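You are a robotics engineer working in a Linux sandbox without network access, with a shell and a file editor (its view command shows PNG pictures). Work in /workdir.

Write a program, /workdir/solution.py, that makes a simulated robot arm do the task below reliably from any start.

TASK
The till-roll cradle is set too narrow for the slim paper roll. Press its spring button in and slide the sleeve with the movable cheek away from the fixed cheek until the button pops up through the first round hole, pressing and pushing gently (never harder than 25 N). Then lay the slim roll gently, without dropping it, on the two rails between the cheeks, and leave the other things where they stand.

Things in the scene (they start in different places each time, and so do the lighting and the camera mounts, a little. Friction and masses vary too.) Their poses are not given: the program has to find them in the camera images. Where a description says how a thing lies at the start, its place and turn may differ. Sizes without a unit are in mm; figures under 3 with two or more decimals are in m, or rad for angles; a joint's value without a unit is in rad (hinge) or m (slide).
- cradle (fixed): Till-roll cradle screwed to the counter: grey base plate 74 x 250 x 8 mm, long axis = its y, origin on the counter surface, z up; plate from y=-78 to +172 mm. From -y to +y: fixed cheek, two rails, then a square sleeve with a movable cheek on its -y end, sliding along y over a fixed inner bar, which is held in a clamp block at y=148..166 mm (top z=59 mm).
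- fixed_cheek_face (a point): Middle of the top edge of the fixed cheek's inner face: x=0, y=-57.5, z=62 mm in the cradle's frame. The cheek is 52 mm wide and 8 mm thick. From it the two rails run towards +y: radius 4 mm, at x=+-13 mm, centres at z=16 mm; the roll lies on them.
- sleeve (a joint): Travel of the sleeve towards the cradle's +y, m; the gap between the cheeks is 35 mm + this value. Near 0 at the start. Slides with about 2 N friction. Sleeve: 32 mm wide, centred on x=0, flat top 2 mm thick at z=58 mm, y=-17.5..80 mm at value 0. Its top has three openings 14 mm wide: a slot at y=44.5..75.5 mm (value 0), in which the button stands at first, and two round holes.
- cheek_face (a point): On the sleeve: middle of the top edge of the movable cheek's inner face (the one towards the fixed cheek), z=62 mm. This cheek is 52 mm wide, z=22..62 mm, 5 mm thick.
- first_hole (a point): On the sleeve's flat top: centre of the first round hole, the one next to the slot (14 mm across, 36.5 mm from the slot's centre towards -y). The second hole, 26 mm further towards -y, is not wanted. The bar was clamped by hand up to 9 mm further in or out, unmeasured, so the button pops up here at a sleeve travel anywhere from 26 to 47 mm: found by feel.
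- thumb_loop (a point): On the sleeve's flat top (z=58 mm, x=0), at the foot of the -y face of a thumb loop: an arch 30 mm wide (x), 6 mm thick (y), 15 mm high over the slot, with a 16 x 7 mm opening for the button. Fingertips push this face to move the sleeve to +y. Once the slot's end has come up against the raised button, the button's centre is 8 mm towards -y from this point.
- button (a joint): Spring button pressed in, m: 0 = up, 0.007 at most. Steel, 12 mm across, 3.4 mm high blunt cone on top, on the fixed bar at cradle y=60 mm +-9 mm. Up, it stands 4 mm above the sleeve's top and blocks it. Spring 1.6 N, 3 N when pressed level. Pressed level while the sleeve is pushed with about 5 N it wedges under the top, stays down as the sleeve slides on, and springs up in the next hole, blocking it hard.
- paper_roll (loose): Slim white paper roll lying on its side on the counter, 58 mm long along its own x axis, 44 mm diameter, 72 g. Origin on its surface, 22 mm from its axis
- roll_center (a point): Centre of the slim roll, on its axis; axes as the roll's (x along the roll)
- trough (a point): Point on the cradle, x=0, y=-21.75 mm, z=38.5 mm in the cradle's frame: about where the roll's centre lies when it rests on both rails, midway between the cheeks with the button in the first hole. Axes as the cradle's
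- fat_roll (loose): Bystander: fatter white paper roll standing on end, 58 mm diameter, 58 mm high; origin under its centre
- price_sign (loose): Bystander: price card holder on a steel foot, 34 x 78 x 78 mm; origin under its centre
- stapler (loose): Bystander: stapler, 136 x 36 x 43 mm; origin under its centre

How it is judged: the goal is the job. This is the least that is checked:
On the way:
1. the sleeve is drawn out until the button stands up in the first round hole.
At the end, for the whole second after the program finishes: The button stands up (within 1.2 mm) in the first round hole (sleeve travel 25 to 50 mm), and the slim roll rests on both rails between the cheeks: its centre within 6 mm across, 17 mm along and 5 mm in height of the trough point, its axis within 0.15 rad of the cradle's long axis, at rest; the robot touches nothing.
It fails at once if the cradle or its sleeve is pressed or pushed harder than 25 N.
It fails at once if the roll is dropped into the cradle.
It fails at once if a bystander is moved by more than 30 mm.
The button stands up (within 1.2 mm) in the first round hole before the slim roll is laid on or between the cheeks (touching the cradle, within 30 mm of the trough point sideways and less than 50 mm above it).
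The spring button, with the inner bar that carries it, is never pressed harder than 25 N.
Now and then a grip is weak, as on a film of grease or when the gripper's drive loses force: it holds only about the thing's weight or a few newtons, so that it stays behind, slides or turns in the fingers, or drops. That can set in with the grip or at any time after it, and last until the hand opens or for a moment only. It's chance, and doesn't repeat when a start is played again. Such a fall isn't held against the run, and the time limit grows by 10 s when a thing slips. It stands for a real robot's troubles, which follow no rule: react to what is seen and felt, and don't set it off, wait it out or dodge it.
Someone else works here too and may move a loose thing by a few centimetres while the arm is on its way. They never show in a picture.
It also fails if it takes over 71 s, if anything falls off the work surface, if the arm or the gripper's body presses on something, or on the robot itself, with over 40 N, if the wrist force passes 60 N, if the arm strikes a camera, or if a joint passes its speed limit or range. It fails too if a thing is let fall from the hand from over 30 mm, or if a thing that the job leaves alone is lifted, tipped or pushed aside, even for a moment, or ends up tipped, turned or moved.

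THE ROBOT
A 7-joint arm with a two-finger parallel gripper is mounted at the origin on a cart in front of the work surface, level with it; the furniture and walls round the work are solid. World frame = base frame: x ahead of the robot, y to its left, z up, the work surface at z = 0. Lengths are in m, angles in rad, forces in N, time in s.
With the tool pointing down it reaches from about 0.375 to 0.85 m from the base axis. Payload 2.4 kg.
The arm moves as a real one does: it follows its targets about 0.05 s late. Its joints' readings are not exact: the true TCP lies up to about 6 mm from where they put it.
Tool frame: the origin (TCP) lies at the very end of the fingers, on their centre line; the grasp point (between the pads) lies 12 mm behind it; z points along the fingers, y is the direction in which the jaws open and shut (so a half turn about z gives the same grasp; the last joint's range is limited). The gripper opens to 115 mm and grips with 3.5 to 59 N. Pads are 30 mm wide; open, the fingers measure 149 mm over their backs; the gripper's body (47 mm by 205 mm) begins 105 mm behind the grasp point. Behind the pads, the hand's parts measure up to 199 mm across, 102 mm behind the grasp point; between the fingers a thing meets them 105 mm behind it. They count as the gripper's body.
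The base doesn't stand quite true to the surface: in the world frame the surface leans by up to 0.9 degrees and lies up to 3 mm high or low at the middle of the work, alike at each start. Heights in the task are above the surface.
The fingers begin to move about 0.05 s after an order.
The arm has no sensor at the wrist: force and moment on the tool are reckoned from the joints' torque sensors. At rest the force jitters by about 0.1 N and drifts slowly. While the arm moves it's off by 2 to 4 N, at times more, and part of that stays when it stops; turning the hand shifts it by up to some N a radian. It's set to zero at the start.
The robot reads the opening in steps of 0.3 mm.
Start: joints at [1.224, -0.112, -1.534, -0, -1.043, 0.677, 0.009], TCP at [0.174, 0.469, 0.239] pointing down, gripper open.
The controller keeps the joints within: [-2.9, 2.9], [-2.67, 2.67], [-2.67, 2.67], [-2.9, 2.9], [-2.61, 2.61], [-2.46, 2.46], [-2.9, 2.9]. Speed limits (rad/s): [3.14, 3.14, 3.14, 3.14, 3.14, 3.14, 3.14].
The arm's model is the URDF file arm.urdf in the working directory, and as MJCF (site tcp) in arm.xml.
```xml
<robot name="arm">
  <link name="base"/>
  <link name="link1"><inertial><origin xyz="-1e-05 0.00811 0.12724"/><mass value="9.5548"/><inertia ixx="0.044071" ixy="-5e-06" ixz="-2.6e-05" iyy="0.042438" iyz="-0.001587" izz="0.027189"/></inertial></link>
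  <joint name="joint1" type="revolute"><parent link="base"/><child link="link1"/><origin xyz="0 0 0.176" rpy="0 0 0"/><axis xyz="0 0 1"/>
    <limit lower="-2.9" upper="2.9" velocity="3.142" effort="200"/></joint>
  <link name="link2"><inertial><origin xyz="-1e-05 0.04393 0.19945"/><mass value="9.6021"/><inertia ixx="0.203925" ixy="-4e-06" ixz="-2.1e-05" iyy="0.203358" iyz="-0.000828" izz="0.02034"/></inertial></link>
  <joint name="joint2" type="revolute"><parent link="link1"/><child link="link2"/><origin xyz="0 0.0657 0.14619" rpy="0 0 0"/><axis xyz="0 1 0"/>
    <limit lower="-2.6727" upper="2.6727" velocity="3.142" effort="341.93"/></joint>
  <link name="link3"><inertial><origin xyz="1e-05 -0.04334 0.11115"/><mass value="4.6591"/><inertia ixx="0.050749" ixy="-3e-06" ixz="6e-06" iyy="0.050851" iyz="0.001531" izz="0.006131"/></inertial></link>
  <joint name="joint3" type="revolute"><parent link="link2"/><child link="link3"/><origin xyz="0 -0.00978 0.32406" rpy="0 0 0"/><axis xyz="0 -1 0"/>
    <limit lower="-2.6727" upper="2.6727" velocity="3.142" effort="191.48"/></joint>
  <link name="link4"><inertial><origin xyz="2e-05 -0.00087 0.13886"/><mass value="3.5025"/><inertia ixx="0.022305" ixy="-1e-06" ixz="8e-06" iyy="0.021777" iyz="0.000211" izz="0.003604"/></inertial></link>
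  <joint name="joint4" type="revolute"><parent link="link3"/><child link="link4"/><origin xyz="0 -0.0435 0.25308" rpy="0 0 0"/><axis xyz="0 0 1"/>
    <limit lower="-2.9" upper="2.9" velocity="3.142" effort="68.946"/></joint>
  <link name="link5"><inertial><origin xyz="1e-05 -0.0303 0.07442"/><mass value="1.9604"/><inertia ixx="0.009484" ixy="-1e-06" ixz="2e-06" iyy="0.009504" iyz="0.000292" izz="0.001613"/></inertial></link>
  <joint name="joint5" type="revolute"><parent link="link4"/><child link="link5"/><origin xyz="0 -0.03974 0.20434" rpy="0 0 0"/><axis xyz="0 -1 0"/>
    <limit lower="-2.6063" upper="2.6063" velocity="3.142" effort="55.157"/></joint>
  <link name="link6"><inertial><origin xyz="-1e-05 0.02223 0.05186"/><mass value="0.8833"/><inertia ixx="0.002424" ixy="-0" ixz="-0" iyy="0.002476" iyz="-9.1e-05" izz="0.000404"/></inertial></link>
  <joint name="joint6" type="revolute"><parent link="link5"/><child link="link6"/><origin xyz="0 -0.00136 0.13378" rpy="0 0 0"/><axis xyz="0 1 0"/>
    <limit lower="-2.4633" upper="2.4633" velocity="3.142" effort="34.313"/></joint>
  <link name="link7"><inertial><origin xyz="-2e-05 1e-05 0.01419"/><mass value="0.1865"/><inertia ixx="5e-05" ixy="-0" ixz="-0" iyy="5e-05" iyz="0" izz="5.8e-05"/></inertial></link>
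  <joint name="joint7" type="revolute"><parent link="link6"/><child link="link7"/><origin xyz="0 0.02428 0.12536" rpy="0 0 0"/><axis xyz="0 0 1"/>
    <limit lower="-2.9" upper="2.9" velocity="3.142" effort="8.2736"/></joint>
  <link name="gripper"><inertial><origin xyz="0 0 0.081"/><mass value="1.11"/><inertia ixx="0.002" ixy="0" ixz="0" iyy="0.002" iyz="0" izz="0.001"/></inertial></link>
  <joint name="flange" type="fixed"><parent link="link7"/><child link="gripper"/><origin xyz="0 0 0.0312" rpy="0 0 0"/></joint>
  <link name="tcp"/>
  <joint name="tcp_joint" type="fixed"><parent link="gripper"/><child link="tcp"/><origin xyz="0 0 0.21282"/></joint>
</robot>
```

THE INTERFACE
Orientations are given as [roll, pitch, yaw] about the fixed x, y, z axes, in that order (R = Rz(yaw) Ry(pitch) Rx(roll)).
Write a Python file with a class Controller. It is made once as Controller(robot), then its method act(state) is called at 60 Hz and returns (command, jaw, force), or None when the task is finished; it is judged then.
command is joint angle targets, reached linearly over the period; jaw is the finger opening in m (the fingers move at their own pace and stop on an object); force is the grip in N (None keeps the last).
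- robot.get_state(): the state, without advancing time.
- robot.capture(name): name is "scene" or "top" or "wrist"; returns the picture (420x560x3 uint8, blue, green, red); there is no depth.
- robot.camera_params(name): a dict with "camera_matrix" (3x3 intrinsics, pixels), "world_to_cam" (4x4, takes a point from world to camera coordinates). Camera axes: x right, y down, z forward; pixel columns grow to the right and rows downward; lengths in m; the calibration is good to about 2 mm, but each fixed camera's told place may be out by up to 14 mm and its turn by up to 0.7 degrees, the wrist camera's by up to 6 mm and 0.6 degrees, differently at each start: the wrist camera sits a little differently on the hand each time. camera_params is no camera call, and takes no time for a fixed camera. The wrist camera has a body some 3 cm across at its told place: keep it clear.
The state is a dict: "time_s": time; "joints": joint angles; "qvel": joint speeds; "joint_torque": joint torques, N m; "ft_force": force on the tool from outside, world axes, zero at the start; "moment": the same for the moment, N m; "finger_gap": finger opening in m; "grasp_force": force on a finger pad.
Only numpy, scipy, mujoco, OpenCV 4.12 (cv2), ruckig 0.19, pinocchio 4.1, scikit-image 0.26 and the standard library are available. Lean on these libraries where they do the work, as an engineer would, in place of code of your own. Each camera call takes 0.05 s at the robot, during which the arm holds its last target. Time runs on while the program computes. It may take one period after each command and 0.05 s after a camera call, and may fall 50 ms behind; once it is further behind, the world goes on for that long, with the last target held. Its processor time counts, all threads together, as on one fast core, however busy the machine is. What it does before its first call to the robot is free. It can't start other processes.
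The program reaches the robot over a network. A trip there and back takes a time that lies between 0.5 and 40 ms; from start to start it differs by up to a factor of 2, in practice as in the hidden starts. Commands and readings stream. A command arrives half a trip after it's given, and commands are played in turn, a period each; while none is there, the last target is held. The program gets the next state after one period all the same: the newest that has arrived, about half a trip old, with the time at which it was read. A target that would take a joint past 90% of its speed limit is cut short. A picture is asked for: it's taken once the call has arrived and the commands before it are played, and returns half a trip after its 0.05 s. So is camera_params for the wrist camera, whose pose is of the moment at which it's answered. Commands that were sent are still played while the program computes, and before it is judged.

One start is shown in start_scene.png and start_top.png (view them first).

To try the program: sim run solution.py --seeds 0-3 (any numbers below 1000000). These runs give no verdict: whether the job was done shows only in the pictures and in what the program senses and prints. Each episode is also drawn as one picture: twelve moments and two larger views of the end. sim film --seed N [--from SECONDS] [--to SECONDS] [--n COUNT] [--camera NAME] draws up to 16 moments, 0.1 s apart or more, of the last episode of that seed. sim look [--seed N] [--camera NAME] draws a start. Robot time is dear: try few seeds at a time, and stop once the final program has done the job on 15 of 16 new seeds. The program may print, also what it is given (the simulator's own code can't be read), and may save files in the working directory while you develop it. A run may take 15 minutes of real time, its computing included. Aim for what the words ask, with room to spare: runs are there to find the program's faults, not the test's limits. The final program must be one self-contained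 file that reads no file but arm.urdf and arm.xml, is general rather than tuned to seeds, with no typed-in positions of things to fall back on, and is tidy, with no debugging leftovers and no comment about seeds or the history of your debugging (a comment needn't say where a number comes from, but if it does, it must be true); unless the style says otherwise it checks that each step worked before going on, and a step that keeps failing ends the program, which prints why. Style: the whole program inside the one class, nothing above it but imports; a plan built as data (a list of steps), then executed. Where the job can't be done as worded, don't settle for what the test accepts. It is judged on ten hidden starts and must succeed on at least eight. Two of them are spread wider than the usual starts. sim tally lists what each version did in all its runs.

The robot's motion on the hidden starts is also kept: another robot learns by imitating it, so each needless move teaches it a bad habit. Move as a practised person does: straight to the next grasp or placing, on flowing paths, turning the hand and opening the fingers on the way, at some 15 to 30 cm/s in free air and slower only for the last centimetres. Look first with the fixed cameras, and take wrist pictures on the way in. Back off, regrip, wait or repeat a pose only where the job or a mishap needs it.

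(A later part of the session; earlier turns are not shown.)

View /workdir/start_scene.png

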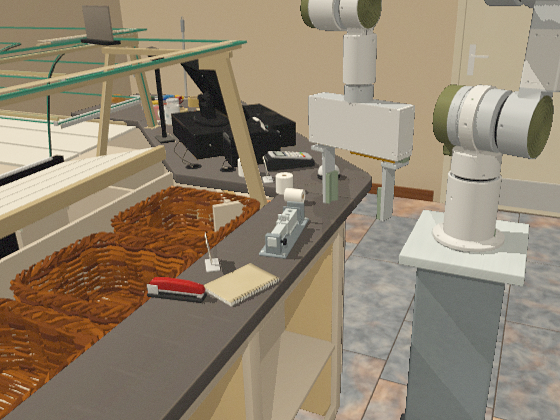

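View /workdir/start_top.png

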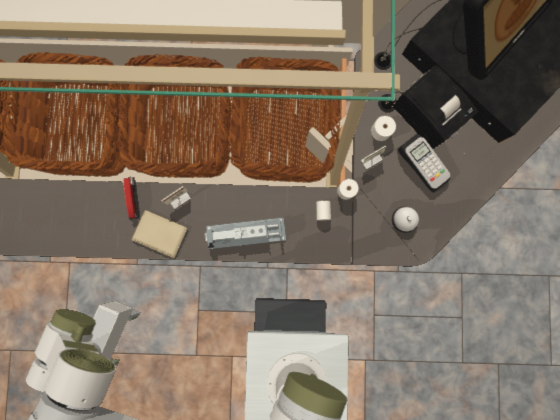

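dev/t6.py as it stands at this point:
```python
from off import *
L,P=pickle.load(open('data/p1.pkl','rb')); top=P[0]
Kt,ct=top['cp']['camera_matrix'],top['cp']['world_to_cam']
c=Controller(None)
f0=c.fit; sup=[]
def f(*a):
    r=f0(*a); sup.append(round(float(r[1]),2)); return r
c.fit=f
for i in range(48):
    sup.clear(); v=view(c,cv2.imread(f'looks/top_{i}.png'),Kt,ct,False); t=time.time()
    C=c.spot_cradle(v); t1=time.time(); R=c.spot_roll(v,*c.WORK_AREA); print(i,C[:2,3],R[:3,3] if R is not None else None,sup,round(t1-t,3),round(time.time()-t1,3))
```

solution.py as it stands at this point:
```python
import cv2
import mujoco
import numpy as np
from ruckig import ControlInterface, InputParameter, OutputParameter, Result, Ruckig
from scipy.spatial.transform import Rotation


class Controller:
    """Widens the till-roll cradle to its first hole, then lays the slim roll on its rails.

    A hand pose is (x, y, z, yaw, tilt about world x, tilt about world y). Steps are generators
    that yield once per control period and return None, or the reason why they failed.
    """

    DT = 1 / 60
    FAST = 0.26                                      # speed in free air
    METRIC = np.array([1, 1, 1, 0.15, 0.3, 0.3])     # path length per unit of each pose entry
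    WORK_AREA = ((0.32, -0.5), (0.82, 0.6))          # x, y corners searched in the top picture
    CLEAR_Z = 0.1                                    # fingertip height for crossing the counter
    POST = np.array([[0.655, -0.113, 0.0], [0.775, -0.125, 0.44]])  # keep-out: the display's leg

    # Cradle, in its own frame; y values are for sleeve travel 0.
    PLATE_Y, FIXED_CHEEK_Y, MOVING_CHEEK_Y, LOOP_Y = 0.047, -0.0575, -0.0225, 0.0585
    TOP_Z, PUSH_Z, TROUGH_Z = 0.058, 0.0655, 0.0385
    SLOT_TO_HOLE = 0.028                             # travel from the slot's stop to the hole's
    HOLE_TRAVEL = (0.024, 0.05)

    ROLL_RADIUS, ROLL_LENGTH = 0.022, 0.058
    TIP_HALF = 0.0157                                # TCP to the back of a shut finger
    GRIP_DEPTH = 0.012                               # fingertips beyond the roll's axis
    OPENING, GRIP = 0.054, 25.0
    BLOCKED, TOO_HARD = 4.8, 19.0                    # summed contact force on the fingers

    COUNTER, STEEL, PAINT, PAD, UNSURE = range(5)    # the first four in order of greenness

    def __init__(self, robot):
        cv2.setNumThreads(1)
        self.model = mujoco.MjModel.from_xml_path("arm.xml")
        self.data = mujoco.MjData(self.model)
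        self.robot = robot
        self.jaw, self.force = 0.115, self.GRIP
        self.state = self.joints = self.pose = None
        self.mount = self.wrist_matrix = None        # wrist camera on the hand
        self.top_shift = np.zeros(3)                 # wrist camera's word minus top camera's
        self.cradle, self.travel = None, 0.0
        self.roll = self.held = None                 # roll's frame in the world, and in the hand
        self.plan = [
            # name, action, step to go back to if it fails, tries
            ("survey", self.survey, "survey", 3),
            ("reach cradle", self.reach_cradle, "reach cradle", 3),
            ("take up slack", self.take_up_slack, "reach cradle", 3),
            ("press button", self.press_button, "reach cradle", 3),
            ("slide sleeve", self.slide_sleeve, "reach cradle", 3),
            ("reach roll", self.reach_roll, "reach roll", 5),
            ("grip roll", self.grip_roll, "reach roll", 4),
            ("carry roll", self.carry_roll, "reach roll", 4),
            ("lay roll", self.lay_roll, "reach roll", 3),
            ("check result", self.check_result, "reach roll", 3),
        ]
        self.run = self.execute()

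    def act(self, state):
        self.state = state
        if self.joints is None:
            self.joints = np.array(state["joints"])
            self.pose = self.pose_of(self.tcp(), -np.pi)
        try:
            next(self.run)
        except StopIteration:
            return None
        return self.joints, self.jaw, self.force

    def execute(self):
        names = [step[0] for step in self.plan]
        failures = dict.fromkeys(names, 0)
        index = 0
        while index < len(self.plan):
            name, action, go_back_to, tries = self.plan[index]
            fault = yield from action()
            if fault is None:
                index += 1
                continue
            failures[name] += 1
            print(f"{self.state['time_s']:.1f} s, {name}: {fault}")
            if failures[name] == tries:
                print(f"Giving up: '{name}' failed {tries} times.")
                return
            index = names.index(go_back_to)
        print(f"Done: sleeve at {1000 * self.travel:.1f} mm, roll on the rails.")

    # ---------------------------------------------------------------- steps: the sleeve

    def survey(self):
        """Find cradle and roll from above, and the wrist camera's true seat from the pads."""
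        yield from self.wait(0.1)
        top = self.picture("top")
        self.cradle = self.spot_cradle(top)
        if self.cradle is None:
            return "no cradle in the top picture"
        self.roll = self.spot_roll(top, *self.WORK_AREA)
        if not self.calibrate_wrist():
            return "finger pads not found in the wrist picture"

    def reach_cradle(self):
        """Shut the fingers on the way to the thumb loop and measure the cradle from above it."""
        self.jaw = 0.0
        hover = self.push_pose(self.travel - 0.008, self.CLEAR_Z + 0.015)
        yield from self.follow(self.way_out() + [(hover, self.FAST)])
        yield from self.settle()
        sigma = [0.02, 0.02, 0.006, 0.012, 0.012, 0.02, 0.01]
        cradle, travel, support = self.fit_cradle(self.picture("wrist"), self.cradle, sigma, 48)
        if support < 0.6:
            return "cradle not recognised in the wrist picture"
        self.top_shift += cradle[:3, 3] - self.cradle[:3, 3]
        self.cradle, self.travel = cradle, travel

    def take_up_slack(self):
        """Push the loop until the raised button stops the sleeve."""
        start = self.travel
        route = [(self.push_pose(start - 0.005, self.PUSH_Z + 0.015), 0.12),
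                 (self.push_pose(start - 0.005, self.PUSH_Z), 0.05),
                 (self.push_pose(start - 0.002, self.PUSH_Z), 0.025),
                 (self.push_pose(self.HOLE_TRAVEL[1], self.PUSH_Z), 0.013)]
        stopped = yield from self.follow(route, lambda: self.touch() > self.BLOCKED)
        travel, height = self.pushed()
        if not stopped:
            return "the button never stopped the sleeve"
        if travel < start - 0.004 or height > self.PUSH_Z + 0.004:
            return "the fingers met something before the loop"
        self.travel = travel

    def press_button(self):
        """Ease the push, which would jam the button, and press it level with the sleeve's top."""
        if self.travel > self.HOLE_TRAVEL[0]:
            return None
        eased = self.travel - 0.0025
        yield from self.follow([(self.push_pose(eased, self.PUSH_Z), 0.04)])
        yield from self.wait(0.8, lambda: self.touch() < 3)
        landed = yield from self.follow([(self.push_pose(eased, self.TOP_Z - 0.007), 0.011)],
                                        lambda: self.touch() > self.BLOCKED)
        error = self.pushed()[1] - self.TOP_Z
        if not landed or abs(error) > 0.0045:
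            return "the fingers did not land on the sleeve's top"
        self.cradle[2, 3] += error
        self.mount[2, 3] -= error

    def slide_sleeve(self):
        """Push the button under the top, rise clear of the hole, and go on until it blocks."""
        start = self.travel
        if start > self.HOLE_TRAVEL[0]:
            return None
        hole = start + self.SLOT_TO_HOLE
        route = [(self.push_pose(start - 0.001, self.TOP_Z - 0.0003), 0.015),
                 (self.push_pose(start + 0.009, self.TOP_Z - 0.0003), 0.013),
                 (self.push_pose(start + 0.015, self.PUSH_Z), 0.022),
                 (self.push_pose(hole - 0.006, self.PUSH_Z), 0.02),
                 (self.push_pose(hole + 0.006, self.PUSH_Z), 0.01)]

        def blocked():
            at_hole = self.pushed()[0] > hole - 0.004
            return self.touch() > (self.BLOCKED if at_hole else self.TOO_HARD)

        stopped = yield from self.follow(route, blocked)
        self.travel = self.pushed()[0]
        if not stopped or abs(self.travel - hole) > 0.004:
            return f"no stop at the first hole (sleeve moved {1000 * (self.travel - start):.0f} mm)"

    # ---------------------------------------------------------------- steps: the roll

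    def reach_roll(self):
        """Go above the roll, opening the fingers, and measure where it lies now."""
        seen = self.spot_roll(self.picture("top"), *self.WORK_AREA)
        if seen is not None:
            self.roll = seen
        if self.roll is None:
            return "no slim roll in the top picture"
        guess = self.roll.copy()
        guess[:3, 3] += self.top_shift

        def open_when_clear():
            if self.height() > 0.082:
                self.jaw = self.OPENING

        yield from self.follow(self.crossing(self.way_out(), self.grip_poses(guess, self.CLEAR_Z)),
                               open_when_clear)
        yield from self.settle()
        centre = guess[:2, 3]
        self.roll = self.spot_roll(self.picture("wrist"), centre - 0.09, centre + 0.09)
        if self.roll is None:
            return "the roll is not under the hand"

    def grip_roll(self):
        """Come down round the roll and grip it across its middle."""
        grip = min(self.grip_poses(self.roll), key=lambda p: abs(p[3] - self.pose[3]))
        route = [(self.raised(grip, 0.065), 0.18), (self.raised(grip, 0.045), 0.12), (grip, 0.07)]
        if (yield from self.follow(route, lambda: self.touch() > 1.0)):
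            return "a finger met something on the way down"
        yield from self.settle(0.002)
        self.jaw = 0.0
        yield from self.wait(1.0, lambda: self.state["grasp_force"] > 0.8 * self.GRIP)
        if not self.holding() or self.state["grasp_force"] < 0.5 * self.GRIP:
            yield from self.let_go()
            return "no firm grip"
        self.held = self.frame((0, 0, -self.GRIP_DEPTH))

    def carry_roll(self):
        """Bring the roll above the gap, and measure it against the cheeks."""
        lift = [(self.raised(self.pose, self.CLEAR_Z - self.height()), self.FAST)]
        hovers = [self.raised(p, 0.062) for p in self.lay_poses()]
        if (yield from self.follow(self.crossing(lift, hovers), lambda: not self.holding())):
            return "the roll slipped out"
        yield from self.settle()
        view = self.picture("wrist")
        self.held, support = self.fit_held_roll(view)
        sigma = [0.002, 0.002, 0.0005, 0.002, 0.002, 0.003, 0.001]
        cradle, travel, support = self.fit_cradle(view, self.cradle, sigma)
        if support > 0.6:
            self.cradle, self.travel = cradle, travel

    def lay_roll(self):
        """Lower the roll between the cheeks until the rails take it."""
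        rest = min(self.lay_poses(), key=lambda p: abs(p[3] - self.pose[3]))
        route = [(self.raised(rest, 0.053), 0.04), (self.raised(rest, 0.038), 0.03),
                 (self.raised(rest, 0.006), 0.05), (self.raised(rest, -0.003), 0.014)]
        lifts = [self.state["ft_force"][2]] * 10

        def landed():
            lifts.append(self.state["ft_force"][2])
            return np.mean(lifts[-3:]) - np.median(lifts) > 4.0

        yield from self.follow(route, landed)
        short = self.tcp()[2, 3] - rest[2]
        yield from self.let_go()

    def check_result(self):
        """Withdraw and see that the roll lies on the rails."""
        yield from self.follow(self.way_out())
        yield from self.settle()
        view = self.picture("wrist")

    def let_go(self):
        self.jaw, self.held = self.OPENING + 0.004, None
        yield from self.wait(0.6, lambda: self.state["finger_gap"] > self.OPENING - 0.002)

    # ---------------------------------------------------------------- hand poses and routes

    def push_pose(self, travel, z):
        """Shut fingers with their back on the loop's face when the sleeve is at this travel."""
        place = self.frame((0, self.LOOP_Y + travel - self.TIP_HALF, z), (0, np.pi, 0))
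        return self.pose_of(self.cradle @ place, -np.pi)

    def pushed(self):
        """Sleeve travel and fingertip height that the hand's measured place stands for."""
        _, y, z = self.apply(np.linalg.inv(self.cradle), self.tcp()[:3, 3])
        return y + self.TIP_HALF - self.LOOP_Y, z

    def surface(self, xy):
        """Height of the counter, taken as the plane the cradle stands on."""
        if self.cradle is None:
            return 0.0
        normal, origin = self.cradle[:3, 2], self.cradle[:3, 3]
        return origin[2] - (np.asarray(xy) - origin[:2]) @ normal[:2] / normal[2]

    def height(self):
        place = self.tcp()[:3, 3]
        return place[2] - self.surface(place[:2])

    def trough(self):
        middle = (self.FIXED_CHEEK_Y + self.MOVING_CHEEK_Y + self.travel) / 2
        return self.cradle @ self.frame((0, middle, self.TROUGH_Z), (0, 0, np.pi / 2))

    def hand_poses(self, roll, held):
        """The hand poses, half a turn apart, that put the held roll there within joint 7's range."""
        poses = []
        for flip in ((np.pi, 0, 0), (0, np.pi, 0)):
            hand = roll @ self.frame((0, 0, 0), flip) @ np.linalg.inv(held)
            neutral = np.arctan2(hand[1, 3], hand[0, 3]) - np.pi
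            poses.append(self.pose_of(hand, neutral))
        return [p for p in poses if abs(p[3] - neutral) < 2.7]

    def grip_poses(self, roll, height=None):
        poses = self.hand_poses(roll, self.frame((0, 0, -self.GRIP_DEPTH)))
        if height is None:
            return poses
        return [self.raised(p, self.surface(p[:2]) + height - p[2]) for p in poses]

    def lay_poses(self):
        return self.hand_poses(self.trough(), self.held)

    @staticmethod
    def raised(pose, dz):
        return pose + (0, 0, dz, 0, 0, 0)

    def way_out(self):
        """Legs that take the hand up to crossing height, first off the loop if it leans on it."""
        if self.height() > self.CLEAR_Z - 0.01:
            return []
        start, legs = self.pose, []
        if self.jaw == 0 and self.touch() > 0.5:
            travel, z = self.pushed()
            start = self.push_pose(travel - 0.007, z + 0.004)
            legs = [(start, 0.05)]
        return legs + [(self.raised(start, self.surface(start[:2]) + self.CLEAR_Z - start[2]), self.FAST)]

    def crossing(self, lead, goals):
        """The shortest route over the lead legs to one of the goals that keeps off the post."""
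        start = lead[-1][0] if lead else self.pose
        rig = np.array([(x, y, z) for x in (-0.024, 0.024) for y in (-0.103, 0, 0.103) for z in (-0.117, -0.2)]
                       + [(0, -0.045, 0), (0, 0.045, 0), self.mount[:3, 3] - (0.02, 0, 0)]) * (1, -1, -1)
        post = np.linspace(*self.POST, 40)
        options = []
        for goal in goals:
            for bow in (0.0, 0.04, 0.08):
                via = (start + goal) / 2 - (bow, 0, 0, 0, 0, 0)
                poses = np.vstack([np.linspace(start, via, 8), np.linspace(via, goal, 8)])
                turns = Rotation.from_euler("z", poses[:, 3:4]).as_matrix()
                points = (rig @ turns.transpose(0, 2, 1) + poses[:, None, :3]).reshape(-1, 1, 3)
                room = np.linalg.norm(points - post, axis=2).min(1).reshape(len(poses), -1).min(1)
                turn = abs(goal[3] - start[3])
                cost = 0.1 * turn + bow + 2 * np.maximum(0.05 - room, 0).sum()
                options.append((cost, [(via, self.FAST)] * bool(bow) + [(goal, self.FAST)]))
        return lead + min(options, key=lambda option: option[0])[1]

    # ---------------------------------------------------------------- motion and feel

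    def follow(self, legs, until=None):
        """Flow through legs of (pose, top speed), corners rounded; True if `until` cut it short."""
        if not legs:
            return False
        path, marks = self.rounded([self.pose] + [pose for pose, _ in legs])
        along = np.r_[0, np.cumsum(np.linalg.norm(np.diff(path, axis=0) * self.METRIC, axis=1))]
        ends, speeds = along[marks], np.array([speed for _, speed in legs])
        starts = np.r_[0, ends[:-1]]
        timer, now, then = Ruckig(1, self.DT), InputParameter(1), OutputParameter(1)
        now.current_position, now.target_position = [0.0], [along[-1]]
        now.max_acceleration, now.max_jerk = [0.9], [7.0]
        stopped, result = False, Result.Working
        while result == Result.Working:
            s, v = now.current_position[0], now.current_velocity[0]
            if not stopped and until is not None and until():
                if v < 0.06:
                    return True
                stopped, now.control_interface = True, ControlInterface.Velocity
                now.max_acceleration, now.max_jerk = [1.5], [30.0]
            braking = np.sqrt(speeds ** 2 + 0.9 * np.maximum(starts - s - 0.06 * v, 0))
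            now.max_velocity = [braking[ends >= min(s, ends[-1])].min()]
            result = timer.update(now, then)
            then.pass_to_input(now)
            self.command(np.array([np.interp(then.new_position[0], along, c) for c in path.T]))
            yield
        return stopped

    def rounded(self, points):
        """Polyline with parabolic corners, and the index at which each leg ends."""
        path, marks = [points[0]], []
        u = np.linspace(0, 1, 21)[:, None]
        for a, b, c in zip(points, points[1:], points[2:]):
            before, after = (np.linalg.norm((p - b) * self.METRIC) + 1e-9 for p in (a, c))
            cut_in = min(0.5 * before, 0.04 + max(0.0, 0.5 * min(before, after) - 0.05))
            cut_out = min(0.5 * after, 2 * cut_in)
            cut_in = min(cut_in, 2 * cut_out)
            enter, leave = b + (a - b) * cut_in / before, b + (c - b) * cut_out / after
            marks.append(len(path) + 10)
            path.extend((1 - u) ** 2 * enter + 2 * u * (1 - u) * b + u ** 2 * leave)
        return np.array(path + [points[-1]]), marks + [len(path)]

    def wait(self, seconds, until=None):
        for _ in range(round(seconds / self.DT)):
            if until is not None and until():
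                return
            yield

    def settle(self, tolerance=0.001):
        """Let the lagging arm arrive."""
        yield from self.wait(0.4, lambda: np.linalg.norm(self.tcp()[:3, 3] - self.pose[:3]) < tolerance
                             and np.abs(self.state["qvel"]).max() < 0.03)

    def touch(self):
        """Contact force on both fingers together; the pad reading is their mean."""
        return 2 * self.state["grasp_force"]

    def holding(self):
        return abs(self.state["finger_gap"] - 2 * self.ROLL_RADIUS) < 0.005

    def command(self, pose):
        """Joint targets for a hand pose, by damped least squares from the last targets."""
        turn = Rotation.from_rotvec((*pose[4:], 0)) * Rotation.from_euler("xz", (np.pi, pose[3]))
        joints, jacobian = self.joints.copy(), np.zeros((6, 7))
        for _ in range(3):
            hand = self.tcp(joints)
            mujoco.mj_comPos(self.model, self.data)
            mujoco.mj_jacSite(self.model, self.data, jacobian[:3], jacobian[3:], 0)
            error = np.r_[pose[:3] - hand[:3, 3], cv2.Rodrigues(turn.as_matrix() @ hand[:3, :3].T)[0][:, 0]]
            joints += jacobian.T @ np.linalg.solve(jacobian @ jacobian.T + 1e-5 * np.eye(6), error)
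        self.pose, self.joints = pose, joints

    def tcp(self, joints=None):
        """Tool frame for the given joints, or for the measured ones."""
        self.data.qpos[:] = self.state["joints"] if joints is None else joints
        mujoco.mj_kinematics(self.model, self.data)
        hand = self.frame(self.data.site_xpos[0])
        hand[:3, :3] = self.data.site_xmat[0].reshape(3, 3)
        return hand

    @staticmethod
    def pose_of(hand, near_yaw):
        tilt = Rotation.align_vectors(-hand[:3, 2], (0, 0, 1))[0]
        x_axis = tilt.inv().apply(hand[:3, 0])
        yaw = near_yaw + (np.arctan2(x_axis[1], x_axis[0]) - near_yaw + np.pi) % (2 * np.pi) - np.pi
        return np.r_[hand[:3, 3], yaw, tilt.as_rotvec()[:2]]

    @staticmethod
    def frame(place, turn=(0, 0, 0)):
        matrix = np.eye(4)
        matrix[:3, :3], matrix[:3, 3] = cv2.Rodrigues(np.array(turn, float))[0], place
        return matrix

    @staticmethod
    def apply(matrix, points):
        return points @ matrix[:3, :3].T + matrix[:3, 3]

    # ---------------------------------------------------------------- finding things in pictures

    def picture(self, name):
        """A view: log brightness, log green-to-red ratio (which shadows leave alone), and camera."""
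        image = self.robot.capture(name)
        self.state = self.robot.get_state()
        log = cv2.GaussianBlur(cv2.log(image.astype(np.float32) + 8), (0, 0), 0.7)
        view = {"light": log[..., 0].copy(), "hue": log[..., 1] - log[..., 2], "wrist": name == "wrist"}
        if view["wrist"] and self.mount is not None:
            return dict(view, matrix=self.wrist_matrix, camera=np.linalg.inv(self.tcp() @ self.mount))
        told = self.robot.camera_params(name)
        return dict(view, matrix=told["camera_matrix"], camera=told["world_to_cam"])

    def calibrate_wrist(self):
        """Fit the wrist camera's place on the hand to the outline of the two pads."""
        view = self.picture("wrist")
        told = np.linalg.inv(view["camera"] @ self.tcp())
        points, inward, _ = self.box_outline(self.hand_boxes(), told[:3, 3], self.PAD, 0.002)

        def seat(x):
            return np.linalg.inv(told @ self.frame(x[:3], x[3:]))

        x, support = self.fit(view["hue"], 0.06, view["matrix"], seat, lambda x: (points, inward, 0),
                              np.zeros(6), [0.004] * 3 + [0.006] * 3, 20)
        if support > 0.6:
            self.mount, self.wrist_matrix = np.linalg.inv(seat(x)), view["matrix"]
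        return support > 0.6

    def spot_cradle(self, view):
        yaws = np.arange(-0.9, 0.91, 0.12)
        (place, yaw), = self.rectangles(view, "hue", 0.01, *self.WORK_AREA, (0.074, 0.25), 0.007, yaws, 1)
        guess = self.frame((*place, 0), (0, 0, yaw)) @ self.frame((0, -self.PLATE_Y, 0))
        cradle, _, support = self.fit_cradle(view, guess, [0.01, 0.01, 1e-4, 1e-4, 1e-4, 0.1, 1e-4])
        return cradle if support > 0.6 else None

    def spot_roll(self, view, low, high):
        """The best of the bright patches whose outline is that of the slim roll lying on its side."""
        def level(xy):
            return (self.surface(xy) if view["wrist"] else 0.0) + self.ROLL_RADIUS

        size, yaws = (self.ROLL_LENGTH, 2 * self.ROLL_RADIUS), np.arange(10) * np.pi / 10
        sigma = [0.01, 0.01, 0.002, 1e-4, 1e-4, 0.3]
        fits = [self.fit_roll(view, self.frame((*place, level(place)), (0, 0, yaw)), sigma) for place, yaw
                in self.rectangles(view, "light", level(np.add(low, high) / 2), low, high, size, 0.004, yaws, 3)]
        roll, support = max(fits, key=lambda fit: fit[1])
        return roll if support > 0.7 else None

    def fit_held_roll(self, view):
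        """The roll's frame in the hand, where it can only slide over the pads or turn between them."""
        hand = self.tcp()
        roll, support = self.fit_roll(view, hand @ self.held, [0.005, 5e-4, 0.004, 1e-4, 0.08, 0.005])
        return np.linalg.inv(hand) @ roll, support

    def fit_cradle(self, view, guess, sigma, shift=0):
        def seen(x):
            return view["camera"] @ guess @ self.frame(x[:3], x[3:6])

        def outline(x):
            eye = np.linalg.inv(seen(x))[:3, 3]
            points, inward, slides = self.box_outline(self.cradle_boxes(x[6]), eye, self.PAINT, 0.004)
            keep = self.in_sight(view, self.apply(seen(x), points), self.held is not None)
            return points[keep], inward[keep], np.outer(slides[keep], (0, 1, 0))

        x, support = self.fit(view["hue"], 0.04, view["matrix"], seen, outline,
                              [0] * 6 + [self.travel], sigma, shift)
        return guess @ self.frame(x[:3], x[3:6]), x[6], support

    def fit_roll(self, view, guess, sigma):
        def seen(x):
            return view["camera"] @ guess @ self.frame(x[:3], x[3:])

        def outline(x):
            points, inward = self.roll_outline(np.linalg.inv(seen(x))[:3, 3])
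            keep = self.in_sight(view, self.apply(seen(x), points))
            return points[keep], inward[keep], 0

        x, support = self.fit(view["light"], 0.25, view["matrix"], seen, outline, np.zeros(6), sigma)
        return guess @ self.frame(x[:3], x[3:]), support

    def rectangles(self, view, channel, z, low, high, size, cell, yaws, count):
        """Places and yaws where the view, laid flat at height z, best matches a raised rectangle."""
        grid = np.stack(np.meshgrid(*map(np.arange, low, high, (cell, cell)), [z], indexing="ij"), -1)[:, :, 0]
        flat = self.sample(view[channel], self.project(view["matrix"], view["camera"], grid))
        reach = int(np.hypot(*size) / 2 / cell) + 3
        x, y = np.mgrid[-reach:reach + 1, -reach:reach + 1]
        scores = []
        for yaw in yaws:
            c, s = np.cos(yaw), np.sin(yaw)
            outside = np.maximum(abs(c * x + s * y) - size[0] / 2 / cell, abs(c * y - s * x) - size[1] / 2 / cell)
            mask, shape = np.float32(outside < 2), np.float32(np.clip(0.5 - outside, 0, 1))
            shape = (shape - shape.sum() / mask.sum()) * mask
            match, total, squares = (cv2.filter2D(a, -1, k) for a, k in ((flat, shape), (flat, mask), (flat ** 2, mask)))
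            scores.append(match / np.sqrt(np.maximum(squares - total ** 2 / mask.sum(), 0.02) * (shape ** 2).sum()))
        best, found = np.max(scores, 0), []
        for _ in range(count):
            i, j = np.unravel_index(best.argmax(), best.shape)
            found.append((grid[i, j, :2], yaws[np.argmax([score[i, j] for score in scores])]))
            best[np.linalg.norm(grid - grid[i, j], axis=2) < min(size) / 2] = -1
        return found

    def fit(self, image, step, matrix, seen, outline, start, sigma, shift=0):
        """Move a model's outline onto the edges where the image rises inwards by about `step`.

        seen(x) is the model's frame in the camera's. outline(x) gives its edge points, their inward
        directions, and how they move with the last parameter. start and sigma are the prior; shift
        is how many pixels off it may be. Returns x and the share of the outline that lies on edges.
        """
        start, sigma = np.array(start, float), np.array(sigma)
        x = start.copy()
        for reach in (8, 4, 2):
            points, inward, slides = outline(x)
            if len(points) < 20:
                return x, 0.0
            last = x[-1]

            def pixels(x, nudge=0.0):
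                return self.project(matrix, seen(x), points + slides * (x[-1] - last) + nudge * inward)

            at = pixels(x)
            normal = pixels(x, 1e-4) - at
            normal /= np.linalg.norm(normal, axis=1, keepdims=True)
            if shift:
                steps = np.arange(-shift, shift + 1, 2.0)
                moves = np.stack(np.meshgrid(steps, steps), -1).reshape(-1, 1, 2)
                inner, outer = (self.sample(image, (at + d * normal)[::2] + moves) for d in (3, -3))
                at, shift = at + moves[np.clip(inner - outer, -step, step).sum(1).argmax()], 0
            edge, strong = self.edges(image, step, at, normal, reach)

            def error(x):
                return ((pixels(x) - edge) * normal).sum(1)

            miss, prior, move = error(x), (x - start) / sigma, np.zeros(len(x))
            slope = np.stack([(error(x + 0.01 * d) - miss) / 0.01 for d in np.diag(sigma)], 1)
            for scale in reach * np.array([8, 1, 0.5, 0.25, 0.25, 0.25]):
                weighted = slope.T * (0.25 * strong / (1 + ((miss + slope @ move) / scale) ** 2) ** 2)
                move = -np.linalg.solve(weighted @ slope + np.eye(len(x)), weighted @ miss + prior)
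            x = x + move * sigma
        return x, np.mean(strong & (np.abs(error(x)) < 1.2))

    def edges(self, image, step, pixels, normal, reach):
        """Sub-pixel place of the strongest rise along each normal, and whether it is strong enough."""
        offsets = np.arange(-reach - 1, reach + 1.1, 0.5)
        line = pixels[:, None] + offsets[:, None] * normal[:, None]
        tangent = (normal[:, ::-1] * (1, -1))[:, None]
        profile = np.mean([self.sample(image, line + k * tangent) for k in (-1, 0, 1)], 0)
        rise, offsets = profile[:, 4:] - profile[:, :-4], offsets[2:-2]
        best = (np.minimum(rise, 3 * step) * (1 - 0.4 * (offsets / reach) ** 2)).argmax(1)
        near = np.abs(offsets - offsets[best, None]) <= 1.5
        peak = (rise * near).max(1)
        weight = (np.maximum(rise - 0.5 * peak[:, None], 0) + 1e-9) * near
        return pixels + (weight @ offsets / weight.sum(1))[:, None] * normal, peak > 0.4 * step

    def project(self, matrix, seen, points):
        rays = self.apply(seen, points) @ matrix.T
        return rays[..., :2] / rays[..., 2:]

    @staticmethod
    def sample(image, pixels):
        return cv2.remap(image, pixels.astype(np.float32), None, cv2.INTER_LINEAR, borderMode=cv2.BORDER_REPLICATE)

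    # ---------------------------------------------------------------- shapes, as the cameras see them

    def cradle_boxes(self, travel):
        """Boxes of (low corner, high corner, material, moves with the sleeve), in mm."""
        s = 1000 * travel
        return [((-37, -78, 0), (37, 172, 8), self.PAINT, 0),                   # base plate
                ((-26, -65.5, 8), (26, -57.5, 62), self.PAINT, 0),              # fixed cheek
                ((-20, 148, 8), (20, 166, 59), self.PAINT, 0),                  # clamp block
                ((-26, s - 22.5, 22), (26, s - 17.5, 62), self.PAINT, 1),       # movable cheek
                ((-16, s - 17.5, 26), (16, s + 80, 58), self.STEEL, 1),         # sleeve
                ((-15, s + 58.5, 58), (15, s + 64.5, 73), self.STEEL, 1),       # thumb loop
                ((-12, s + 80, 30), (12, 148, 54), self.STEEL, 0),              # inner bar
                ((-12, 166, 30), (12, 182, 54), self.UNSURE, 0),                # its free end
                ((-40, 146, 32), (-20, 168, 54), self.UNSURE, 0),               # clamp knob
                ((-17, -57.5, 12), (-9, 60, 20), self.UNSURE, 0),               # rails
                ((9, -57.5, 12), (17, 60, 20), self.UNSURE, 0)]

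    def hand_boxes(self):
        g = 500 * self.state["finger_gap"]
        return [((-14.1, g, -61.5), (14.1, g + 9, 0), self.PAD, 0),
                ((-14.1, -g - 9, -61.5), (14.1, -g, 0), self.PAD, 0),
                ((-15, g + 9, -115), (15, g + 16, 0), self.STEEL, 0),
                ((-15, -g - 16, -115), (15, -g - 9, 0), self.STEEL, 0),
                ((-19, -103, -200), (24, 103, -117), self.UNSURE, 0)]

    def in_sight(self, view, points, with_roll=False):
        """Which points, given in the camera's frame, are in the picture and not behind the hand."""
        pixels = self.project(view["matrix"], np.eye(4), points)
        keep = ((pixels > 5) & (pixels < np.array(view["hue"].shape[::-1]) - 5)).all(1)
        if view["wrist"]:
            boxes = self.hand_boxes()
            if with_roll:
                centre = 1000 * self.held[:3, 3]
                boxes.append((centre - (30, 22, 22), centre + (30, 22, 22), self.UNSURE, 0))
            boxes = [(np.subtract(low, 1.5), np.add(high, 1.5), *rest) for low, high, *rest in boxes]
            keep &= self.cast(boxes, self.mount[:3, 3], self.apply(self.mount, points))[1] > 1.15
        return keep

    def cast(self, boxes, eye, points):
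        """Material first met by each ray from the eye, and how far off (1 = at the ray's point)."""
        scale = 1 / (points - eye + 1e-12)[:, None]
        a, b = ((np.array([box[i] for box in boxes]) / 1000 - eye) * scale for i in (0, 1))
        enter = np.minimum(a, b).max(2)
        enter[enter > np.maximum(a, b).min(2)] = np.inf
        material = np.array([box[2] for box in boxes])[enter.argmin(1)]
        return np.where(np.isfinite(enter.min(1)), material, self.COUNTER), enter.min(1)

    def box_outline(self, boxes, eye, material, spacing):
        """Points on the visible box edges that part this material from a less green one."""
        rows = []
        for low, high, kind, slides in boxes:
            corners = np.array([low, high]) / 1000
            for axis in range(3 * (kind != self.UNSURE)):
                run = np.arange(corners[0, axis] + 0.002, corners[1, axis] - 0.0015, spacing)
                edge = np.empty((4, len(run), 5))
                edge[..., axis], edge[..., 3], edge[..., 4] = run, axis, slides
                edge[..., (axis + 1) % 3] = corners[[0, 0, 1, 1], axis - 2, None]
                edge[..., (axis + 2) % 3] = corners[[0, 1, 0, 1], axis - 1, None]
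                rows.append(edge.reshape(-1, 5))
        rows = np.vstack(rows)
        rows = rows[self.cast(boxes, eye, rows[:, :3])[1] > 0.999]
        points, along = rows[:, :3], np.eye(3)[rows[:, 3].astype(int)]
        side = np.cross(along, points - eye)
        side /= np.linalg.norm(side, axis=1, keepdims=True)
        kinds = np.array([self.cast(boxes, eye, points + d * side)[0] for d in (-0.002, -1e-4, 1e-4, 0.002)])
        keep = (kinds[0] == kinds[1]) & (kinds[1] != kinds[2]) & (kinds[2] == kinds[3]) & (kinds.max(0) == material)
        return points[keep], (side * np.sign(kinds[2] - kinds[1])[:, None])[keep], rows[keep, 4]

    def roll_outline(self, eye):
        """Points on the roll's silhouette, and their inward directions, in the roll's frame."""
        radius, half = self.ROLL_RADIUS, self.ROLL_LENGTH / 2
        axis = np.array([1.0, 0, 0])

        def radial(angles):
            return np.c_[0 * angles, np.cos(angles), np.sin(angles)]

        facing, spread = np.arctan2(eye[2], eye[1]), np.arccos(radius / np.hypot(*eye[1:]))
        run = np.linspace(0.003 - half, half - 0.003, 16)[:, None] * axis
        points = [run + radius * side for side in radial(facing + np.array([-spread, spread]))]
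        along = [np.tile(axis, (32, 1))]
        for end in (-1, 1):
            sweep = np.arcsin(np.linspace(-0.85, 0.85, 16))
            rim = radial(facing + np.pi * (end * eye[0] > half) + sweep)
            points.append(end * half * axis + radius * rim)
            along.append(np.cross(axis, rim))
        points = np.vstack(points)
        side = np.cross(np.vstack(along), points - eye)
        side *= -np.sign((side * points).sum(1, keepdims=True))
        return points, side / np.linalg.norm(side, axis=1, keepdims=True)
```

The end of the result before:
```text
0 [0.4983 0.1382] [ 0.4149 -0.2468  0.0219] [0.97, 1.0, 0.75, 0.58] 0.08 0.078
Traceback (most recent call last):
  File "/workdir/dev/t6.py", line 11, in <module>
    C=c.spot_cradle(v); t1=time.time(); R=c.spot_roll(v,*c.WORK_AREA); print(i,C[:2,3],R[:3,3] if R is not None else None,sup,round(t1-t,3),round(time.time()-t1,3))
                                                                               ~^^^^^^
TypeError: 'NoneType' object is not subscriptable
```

```bash
cd /workdir; sed -i 's/print(i,C\[:2,3\]/print(i,C[:2,3] if C is not None else None/' dev/t6.py; python3 dev/t6.py
```

```text
0 [0.4983 0.1382] [ 0.4149 -0.2468  0.0219] [0.97, 1.0, 0.75, 0.58] 0.064 0.081
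1 None [ 0.5363 -0.1829  0.0219] [0.57, 1.0, 0.25, 0.25] 0.062 0.081
2 [0.5268 0.1122] [ 0.5471 -0.072   0.022 ] [0.98, 1.0, 0.77, 0.0] 0.061 0.081
3 None [ 0.4823 -0.1384  0.0219] [0.57, 1.0, 0.72, 0.5] 0.062 0.08
4 None [ 0.4538 -0.1828  0.022 ] [0.59, 0.97, 0.64, 0.25] 0.063 0.08
5 None [ 0.6205 -0.235   0.022 ] [0.57, 0.92, 0.7, 0.58] 0.062 0.081
6 None [ 0.4437 -0.2017  0.022 ] [0.6, 0.8, 0.48, 0.47] 0.062 0.081
7 None [ 0.4589 -0.0712  0.0219] [0.57, 1.0, 0.0, 0.72] 0.064 0.086
8 [0.5337 0.159 ] [ 0.4842 -0.0674  0.0219] [0.61, 1.0, 0.25, 0.5] 0.07 0.081
9 None [ 0.6057 -0.2685  0.0219] [0.59, 0.92, 0.7, 0.72] 0.062 0.08
10 None [ 0.5798 -0.0659  0.022 ] [0.57, 0.92, 0.55, 0.44] 0.064 0.078
11 [0.4404 0.1473] [ 0.4845 -0.208   0.022 ] [0.99, 1.0, 0.25, 0.25] 0.058 0.078
12 None [ 0.6201 -0.2826  0.022 ] [0.57, 0.89, 0.38, 0.72] 0.06 0.077
13 [0.577 0.174] [ 0.675  -0.2874  0.022 ] [0.64, 0.75, 0.0, 0.48] 0.06 0.077
14 [0.4524 0.0804] [ 0.5094 -0.2225  0.022 ] [0.63, 1.0, 0.5, 0.5] 0.059 0.076
15 [0.5258 0.1824] [ 0.5191 -0.1003  0.022 ] [0.75, 1.0, 0.67, 0.44] 0.059 0.077
16 [0.5548 0.1506] [ 0.4623 -0.0315  0.022 ] [0.61, 1.0, 0.58, 0.44] 0.059 0.077
17 [0.5628 0.1584] [ 0.5013 -0.0736  0.0219] [0.61, 1.0, 0.0, 0.7] 0.06 0.078
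18 [0.4672 0.1057] [ 0.4998 -0.229   0.022 ] [0.73, 1.0, 0.53, 0.44] 0.061 0.077
19 [0.5103 0.1572] [ 0.4444 -0.2226  0.0219] [0.66, 1.0, 0.5, 0.72] 0.059 0.085
20 None [0.59   0.3914 0.022 ] [0.6, 0.88, 0.92, 0.56] 0.077 0.088
21 [0.5037 0.1565] [ 0.4196 -0.2816  0.0219] [0.64, 0.86, 0.5, 0.0] 0.061 0.076
22 [0.4701 0.1371] [ 0.4272 -0.0743  0.0219] [0.69, 1.0, 0.72, 0.34] 0.086 0.106
23 [0.4935 0.187 ] [ 0.5884 -0.2119  0.022 ] [0.84, 1.0, 0.33, 0.81] 0.084 0.108
24 None [ 0.5266 -0.1756  0.022 ] [0.58, 0.83, 0.61, 0.44] 0.086 0.105
25 None [ 0.5109 -0.1699  0.022 ] [0.59, 1.0, 0.67, 0.56] 0.084 0.104
26 [0.5315 0.0398] [ 0.4604 -0.167   0.022 ] [0.9, 0.73, 0.72, 0.47] 0.085 0.103
27 None [ 0.5043 -0.1816  0.0219] [0.59, 0.95, 0.72, 0.64] 0.084 0.103
28 [0.5423 0.1179] [ 0.4535 -0.167   0.022 ] [0.98, 1.0, 0.5, 0.44] 0.087 0.108
29 [0.5576 0.1832] [ 0.4172 -0.2516  0.022 ] [0.66, 1.0, 0.47, 0.81] 0.084 0.105
30 [0.5235 0.0708] [ 0.5898 -0.2086  0.0219] [0.95, 1.0, 0.55, 0.66] 0.086 0.108
31 None [ 0.4964 -0.19    0.0219] [0.57, 0.98, 0.25, 0.69] 0.08 0.1
32 [0.4669 0.1621] [ 0.4895 -0.0752  0.022 ] [0.92, 1.0, 0.69, 0.23] 0.083 0.105
33 [0.4483 0.0151] [ 0.5086 -0.113   0.022 ] [0.86, 1.0, 0.5, 0.52] 0.079 0.084
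34 None [ 0.4976 -0.1857  0.0219] [0.57, 1.0, 0.25, 0.72] 0.06 0.079
35 None [ 0.4361 -0.276   0.022 ] [0.59, 0.95, 0.72, 0.72] 0.07 0.09
36 [0.5152 0.1651] [ 0.4766 -0.0708  0.022 ] [0.62, 1.0, 0.5, 0.25] 0.06 0.076
37 [0.5274 0.1199] [ 0.4555 -0.2156  0.022 ] [0.62, 1.0, 0.5, 0.72] 0.06 0.076
38 [ 0.4598 -0.0366] [ 0.4451 -0.2593  0.022 ] [0.65, 1.0, 0.5, 0.66] 0.062 0.076
39 [0.5074 0.117 ] [ 0.4922 -0.1828  0.022 ] [0.62, 0.83, 0.0, 0.72] 0.059 0.077
40 [0.4588 0.0855] [ 0.4918 -0.1739  0.0219] [0.85, 1.0, 0.25, 0.5] 0.061 0.078
41 [0.4812 0.0768] [ 0.4157 -0.2155  0.022 ] [0.98, 0.75, 0.25, 0.14] 0.062 0.079
42 [0.5577 0.0753] [ 0.4669 -0.1466  0.0219] [0.93, 1.0, 0.25, 0.72] 0.06 0.078
43 [0.5197 0.1602] [ 0.5077 -0.2331  0.0219] [0.61, 0.95, 0.0, 0.48] 0.061 0.079
44 [ 0.4985 -0.0151] [ 0.4966 -0.2281  0.0219] [0.93, 1.0, 0.48, 0.64] 0.061 0.079
45 [ 0.4521 -0.0491] [ 0.4824 -0.2172  0.022 ] [0.66, 1.0, 0.36, 0.5] 0.058 0.079
46 None [ 0.6605 -0.2344  0.022 ] [0.6, 0.89, 0.55, 0.53] 0.061 0.075
47 [0.4636 0.0511] [ 0.5104 -0.0956  0.0219] [0.67, 1.0, 0.61, 0.25] 0.06 0.074
```

```bash
cd /workdir; python3 - <<'E'
s=open('solution.py').read()
s=s.replace('''        (place, yaw), = self.rectangles(view, "hue", 0.01, *self.WORK_AREA, (0.074, 0.25), 0.007, yaws, 1)
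        guess = self.frame((*place, 0), (0, 0, yaw)) @ self.frame((0, -self.PLATE_Y, 0))
        cradle, _, support = self.fit_cradle(view, guess, [0.01, 0.01, 1e-4, 1e-4, 1e-4, 0.1, 1e-4])
        return cradle if support > 0.6 else None
''','''        (place, yaw, match), = self.rectangles(view, "hue", 0.01, *self.WORK_AREA, (0.074, 0.25), 0.007, yaws, 1)
        if match < 0.6:
            return None
        guess = self.frame((*place, 0), (0, 0, yaw)) @ self.frame((0, -self.PLATE_Y, 0))
        return self.fit_cradle(view, guess, [0.01, 0.01, 1e-4, 1e-4, 1e-4, 0.1, 1e-4])[0]
''')
s=s.replace('''        fits = [self.fit_roll(view, self.frame((*place, level(place)), (0, 0, yaw)), sigma) for place, yaw
                in self.rectangles(view, "light", level(np.add(low, high) / 2), low, high, size, 0.004, yaws, 3)]
        roll, support = max(fits, key=lambda fit: fit[1])
        return roll if support > 0.7 else None
''','''        crest = np.stack(np.meshgrid(np.linspace(-0.022, 0.022, 15), [-0.008, 0, 0.008], [0.021]), -1)[:, :, 0]
        middle, best, best_score = np.add(low, high) / 2, None, 0.0
        for place, yaw, match in self.rectangles(view, "light", level(middle), low, high, size, 0.004, yaws, 3):
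            roll, support = self.fit_roll(view, self.frame((*place, level(place)), (0, 0, yaw)), sigma)
            blotches = self.sample(view["light"], self.project(view["matrix"], view["camera"] @ roll, crest)).std(1).mean()
            score = match + 0.5 * support - min(blotches, 0.15)
            self.dbg.append(np.round([match,support,blotches,score],2).tolist())
            if score > best_score:
                best, best_score = roll, score
        return best if best_score > 1.0 else None
''')
s=s.replace("yaws[np.argmax([score[i, j] for score in scores])]))","yaws[np.argmax([score[i, j] for score in scores])], best[i, j]))")
s=s.replace("    DT = 1 / 60\n","    dbg = []\n    DT = 1 / 60\n")
open('solution.py','w').write(s)
E
sed -i 's/else None,sup,/else None,c.dbg,/; s/sup.clear();/c.dbg.clear();/' dev/t6.py; python3 dev/t6.py
```

```text
0 [0.4983 0.1382] [ 0.4149 -0.2468  0.0219] [[0.87, 1.0, 0.0, 1.37], [0.77, 0.75, 0.19, 0.99], [0.72, 0.58, 0.1, 0.91]] 0.077 0.096
1 [0.5756 0.1196] [ 0.5363 -0.1829  0.0219] [[0.89, 1.0, 0.0, 1.38], [0.77, 0.25, 0.02, 0.88], [0.75, 0.25, 0.02, 0.85]] 0.078 0.075
2 [0.5268 0.1122] [ 0.5471 -0.072   0.022 ] [[0.92, 1.0, 0.01, 1.42], [0.77, 0.77, 0.07, 1.08], [0.7, 0.0, 0.02, 0.68]] 0.057 0.075
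3 [0.591  0.1085] [ 0.4823 -0.1384  0.0219] [[0.91, 1.0, 0.01, 1.41], [0.72, 0.72, 0.02, 1.06], [0.7, 0.5, 0.07, 0.88]] 0.058 0.074
4 [0.5147 0.0814] [ 0.4538 -0.1828  0.022 ] [[0.89, 0.97, 0.01, 1.37], [0.78, 0.64, 0.22, 0.95], [0.72, 0.25, 0.02, 0.83]] 0.058 0.073
5 [0.5298 0.0829] [ 0.6205 -0.235   0.022 ] [[0.88, 0.92, 0.02, 1.32], [0.74, 0.7, 0.22, 0.94], [0.72, 0.58, 0.05, 0.96]] 0.057 0.073
6 [0.5268 0.017 ] [ 0.4437 -0.2017  0.022 ] [[0.9, 0.8, 0.01, 1.29], [0.74, 0.48, 0.02, 0.96], [0.71, 0.47, 0.19, 0.8]] 0.058 0.075
7 [0.537  0.0927] [ 0.4589 -0.0712  0.0219] [[0.91, 1.0, 0.0, 1.4], [0.75, 0.0, 0.03, 0.72], [0.71, 0.72, 0.02, 1.05]] 0.058 0.073
8 [0.5337 0.159 ] [ 0.4842 -0.0674  0.0219] [[0.94, 1.0, 0.01, 1.44], [0.72, 0.25, 0.02, 0.82], [0.72, 0.5, 0.03, 0.94]] 0.057 0.075
9 [0.5228 0.0812] [ 0.6057 -0.2685  0.0219] [[0.91, 0.92, 0.01, 1.36], [0.77, 0.7, 0.22, 0.98], [0.7, 0.72, 0.02, 1.04]] 0.059 0.076
10 [0.5593 0.132 ] [ 0.5798 -0.0659  0.022 ] [[0.9, 0.92, 0.03, 1.34], [0.74, 0.55, 0.07, 0.95], [0.73, 0.44, 0.09, 0.86]] 0.058 0.075
11 [0.4404 0.1473] [ 0.4845 -0.208   0.022 ] [[0.84, 1.0, 0.0, 1.34], [0.78, 0.25, 0.04, 0.87], [0.75, 0.25, 0.02, 0.85]] 0.056 0.074
12 [0.499  0.1068] [ 0.6201 -0.2826  0.022 ] [[0.88, 0.89, 0.02, 1.31], [0.72, 0.38, 0.04, 0.87], [0.71, 0.72, 0.02, 1.06]] 0.059 0.074
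13 [0.577 0.174] [ 0.675  -0.2874  0.022 ] [[0.92, 0.75, 0.04, 1.25], [0.75, 0.0, 0.02, 0.73], [0.72, 0.48, 0.07, 0.89]] 0.059 0.076
14 [0.4524 0.0804] [ 0.5094 -0.2225  0.022 ] [[0.9, 1.0, 0.0, 1.39], [0.83, 0.5, 0.14, 0.94], [0.83, 0.5, 0.02, 1.06]] 0.058 0.075
15 [0.5258 0.1824] [ 0.5191 -0.1003  0.022 ] [[0.89, 1.0, 0.0, 1.39], [0.71, 0.67, 0.02, 1.02], [0.69, 0.44, 0.04, 0.86]] 0.058 0.075
16 [0.5548 0.1506] [ 0.4623 -0.0315  0.022 ] [[0.9, 1.0, 0.0, 1.4], [0.72, 0.58, 0.21, 0.86], [0.71, 0.44, 0.05, 0.88]] 0.058 0.074
17 [0.5628 0.1584] [ 0.5013 -0.0736  0.0219] [[0.89, 1.0, 0.0, 1.39], [0.76, 0.0, 0.02, 0.74], [0.7, 0.7, 0.02, 1.03]] 0.056 0.073
18 [0.4672 0.1057] [ 0.4998 -0.229   0.022 ] [[0.9, 1.0, 0.01, 1.39], [0.75, 0.53, 0.19, 0.87], [0.73, 0.44, 0.06, 0.88]] 0.058 0.072
19 [0.5103 0.1572] [ 0.4444 -0.2226  0.0219] [[0.91, 1.0, 0.01, 1.4], [0.71, 0.5, 0.04, 0.92], [0.7, 0.72, 0.02, 1.04]] 0.057 0.072
20 [0.4615 0.086 ] [ 0.6018 -0.1994  0.0219] [[0.86, 0.88, 0.0, 1.29], [0.79, 0.92, 0.02, 1.24], [0.78, 0.56, 0.07, 0.99]] 0.058 0.074
21 [0.5037 0.1565] [ 0.4196 -0.2816  0.0219] [[0.89, 0.86, 0.01, 1.31], [0.79, 0.5, 0.03, 1.01], [0.73, 0.0, 0.02, 0.71]] 0.057 0.073
22 [0.4701 0.1371] [ 0.4272 -0.0743  0.0219] [[0.91, 1.0, 0.01, 1.41], [0.72, 0.72, 0.02, 1.06], [0.71, 0.34, 0.04, 0.83]] 0.059 0.073
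23 [0.4935 0.187 ] [ 0.5884 -0.2119  0.022 ] [[0.84, 1.0, 0.0, 1.33], [0.76, 0.33, 0.06, 0.87], [0.75, 0.81, 0.05, 1.11]] 0.057 0.075
24 [0.5576 0.0211] [ 0.5266 -0.1756  0.022 ] [[0.88, 0.83, 0.03, 1.27], [0.7, 0.61, 0.07, 0.94], [0.7, 0.44, 0.03, 0.89]] 0.058 0.074
25 [0.5354 0.0302] [ 0.5109 -0.1699  0.022 ] [[0.9, 1.0, 0.0, 1.4], [0.77, 0.67, 0.19, 0.95], [0.77, 0.56, 0.14, 0.9]] 0.061 0.077
26 [0.5315 0.0398] [ 0.4604 -0.167   0.022 ] [[0.89, 0.73, 0.03, 1.23], [0.84, 0.72, 0.19, 1.05], [0.71, 0.47, 0.1, 0.85]] 0.06 0.075
27 [0.5421 0.088 ] [ 0.5043 -0.1816  0.0219] [[0.89, 0.95, 0.02, 1.35], [0.72, 0.72, 0.02, 1.07], [0.72, 0.64, 0.05, 0.99]] 0.058 0.073
28 [0.5423 0.1179] [ 0.4535 -0.167   0.022 ] [[0.88, 1.0, 0.0, 1.37], [0.81, 0.5, 0.03, 1.03], [0.69, 0.44, 0.04, 0.87]] 0.057 0.074
29 [0.5576 0.1832] [ 0.4172 -0.2516  0.022 ] [[0.93, 1.0, 0.0, 1.43], [0.72, 0.47, 0.07, 0.89], [0.72, 0.81, 0.04, 1.08]] 0.058 0.075
30 [0.5235 0.0708] [ 0.5898 -0.2086  0.0219] [[0.9, 1.0, 0.01, 1.39], [0.75, 0.55, 0.11, 0.91], [0.72, 0.66, 0.09, 0.96]] 0.056 0.072
31 [0.4594 0.1141] [ 0.4964 -0.19    0.0219] [[0.87, 0.98, 0.02, 1.35], [0.78, 0.25, 0.03, 0.87], [0.74, 0.69, 0.22, 0.93]] 0.057 0.072
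32 [0.4669 0.1621] [ 0.4895 -0.0752  0.022 ] [[0.92, 1.0, 0.0, 1.42], [0.83, 0.69, 0.22, 1.03], [0.73, 0.23, 0.03, 0.82]] 0.059 0.075
33 [0.4483 0.0151] [ 0.5086 -0.113   0.022 ] [[0.9, 1.0, 0.0, 1.39], [0.75, 0.5, 0.02, 0.98], [0.75, 0.52, 0.07, 0.94]] 0.056 0.072
34 [0.5523 0.1294] [ 0.4976 -0.1857  0.0219] [[0.89, 1.0, 0.0, 1.39], [0.72, 0.25, 0.02, 0.83], [0.71, 0.72, 0.02, 1.05]] 0.056 0.071
35 [0.5129 0.0562] [ 0.4361 -0.276   0.022 ] [[0.93, 0.95, 0.01, 1.39], [0.84, 0.72, 0.2, 1.05], [0.72, 0.72, 0.02, 1.05]] 0.056 0.071
36 [0.5152 0.1651] [ 0.4766 -0.0708  0.022 ] [[0.9, 1.0, 0.0, 1.4], [0.78, 0.5, 0.02, 1.01], [0.77, 0.25, 0.02, 0.87]] 0.055 0.072
37 [0.5274 0.1199] [ 0.4555 -0.2156  0.022 ] [[0.92, 1.0, 0.0, 1.41], [0.71, 0.5, 0.02, 0.94], [0.7, 0.72, 0.02, 1.04]] 0.055 0.072
38 [ 0.4598 -0.0366] [ 0.4451 -0.2593  0.022 ] [[0.93, 1.0, 0.0, 1.43], [0.79, 0.5, 0.02, 1.02], [0.75, 0.66, 0.2, 0.93]] 0.056 0.072
39 [0.5074 0.117 ] [ 0.4922 -0.1828  0.022 ] [[0.9, 0.83, 0.0, 1.31], [0.72, 0.0, 0.02, 0.7], [0.7, 0.72, 0.02, 1.04]] 0.058 0.074
40 [0.4588 0.0855] [ 0.4918 -0.1739  0.0219] [[0.87, 1.0, 0.01, 1.36], [0.77, 0.25, 0.02, 0.87], [0.75, 0.5, 0.02, 0.98]] 0.056 0.074
41 [0.4812 0.0768] [ 0.4157 -0.2155  0.022 ] [[0.89, 0.75, 0.04, 1.23], [0.77, 0.25, 0.02, 0.87], [0.75, 0.14, 0.02, 0.8]] 0.058 0.074
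42 [0.5577 0.0753] [ 0.4669 -0.1466  0.0219] [[0.9, 1.0, 0.0, 1.4], [0.75, 0.25, 0.03, 0.84], [0.71, 0.72, 0.02, 1.05]] 0.057 0.074
43 [0.5197 0.1602] [ 0.5077 -0.2331  0.0219] [[0.91, 0.95, 0.01, 1.37], [0.74, 0.0, 0.02, 0.72], [0.72, 0.48, 0.11, 0.85]] 0.057 0.072
44 [ 0.4985 -0.0151] [ 0.4966 -0.2281  0.0219] [[0.91, 1.0, 0.01, 1.41], [0.7, 0.48, 0.06, 0.89], [0.7, 0.64, 0.19, 0.87]] 0.058 0.075
45 [ 0.4521 -0.0491] [ 0.4824 -0.2172  0.022 ] [[0.84, 1.0, 0.0, 1.34], [0.74, 0.36, 0.21, 0.77], [0.71, 0.5, 0.02, 0.94]] 0.055 0.076
46 [ 0.4885 -0.0125] [ 0.6605 -0.2344  0.022 ] [[0.89, 0.89, 0.01, 1.33], [0.72, 0.55, 0.09, 0.9], [0.71, 0.53, 0.05, 0.93]] 0.06 0.076
47 [0.4636 0.0511] [ 0.5104 -0.0956  0.0219] [[0.94, 1.0, 0.0, 1.43], [0.71, 0.61, 0.02, 1.0], [0.7, 0.25, 0.05, 0.77]] 0.059 0.076
```

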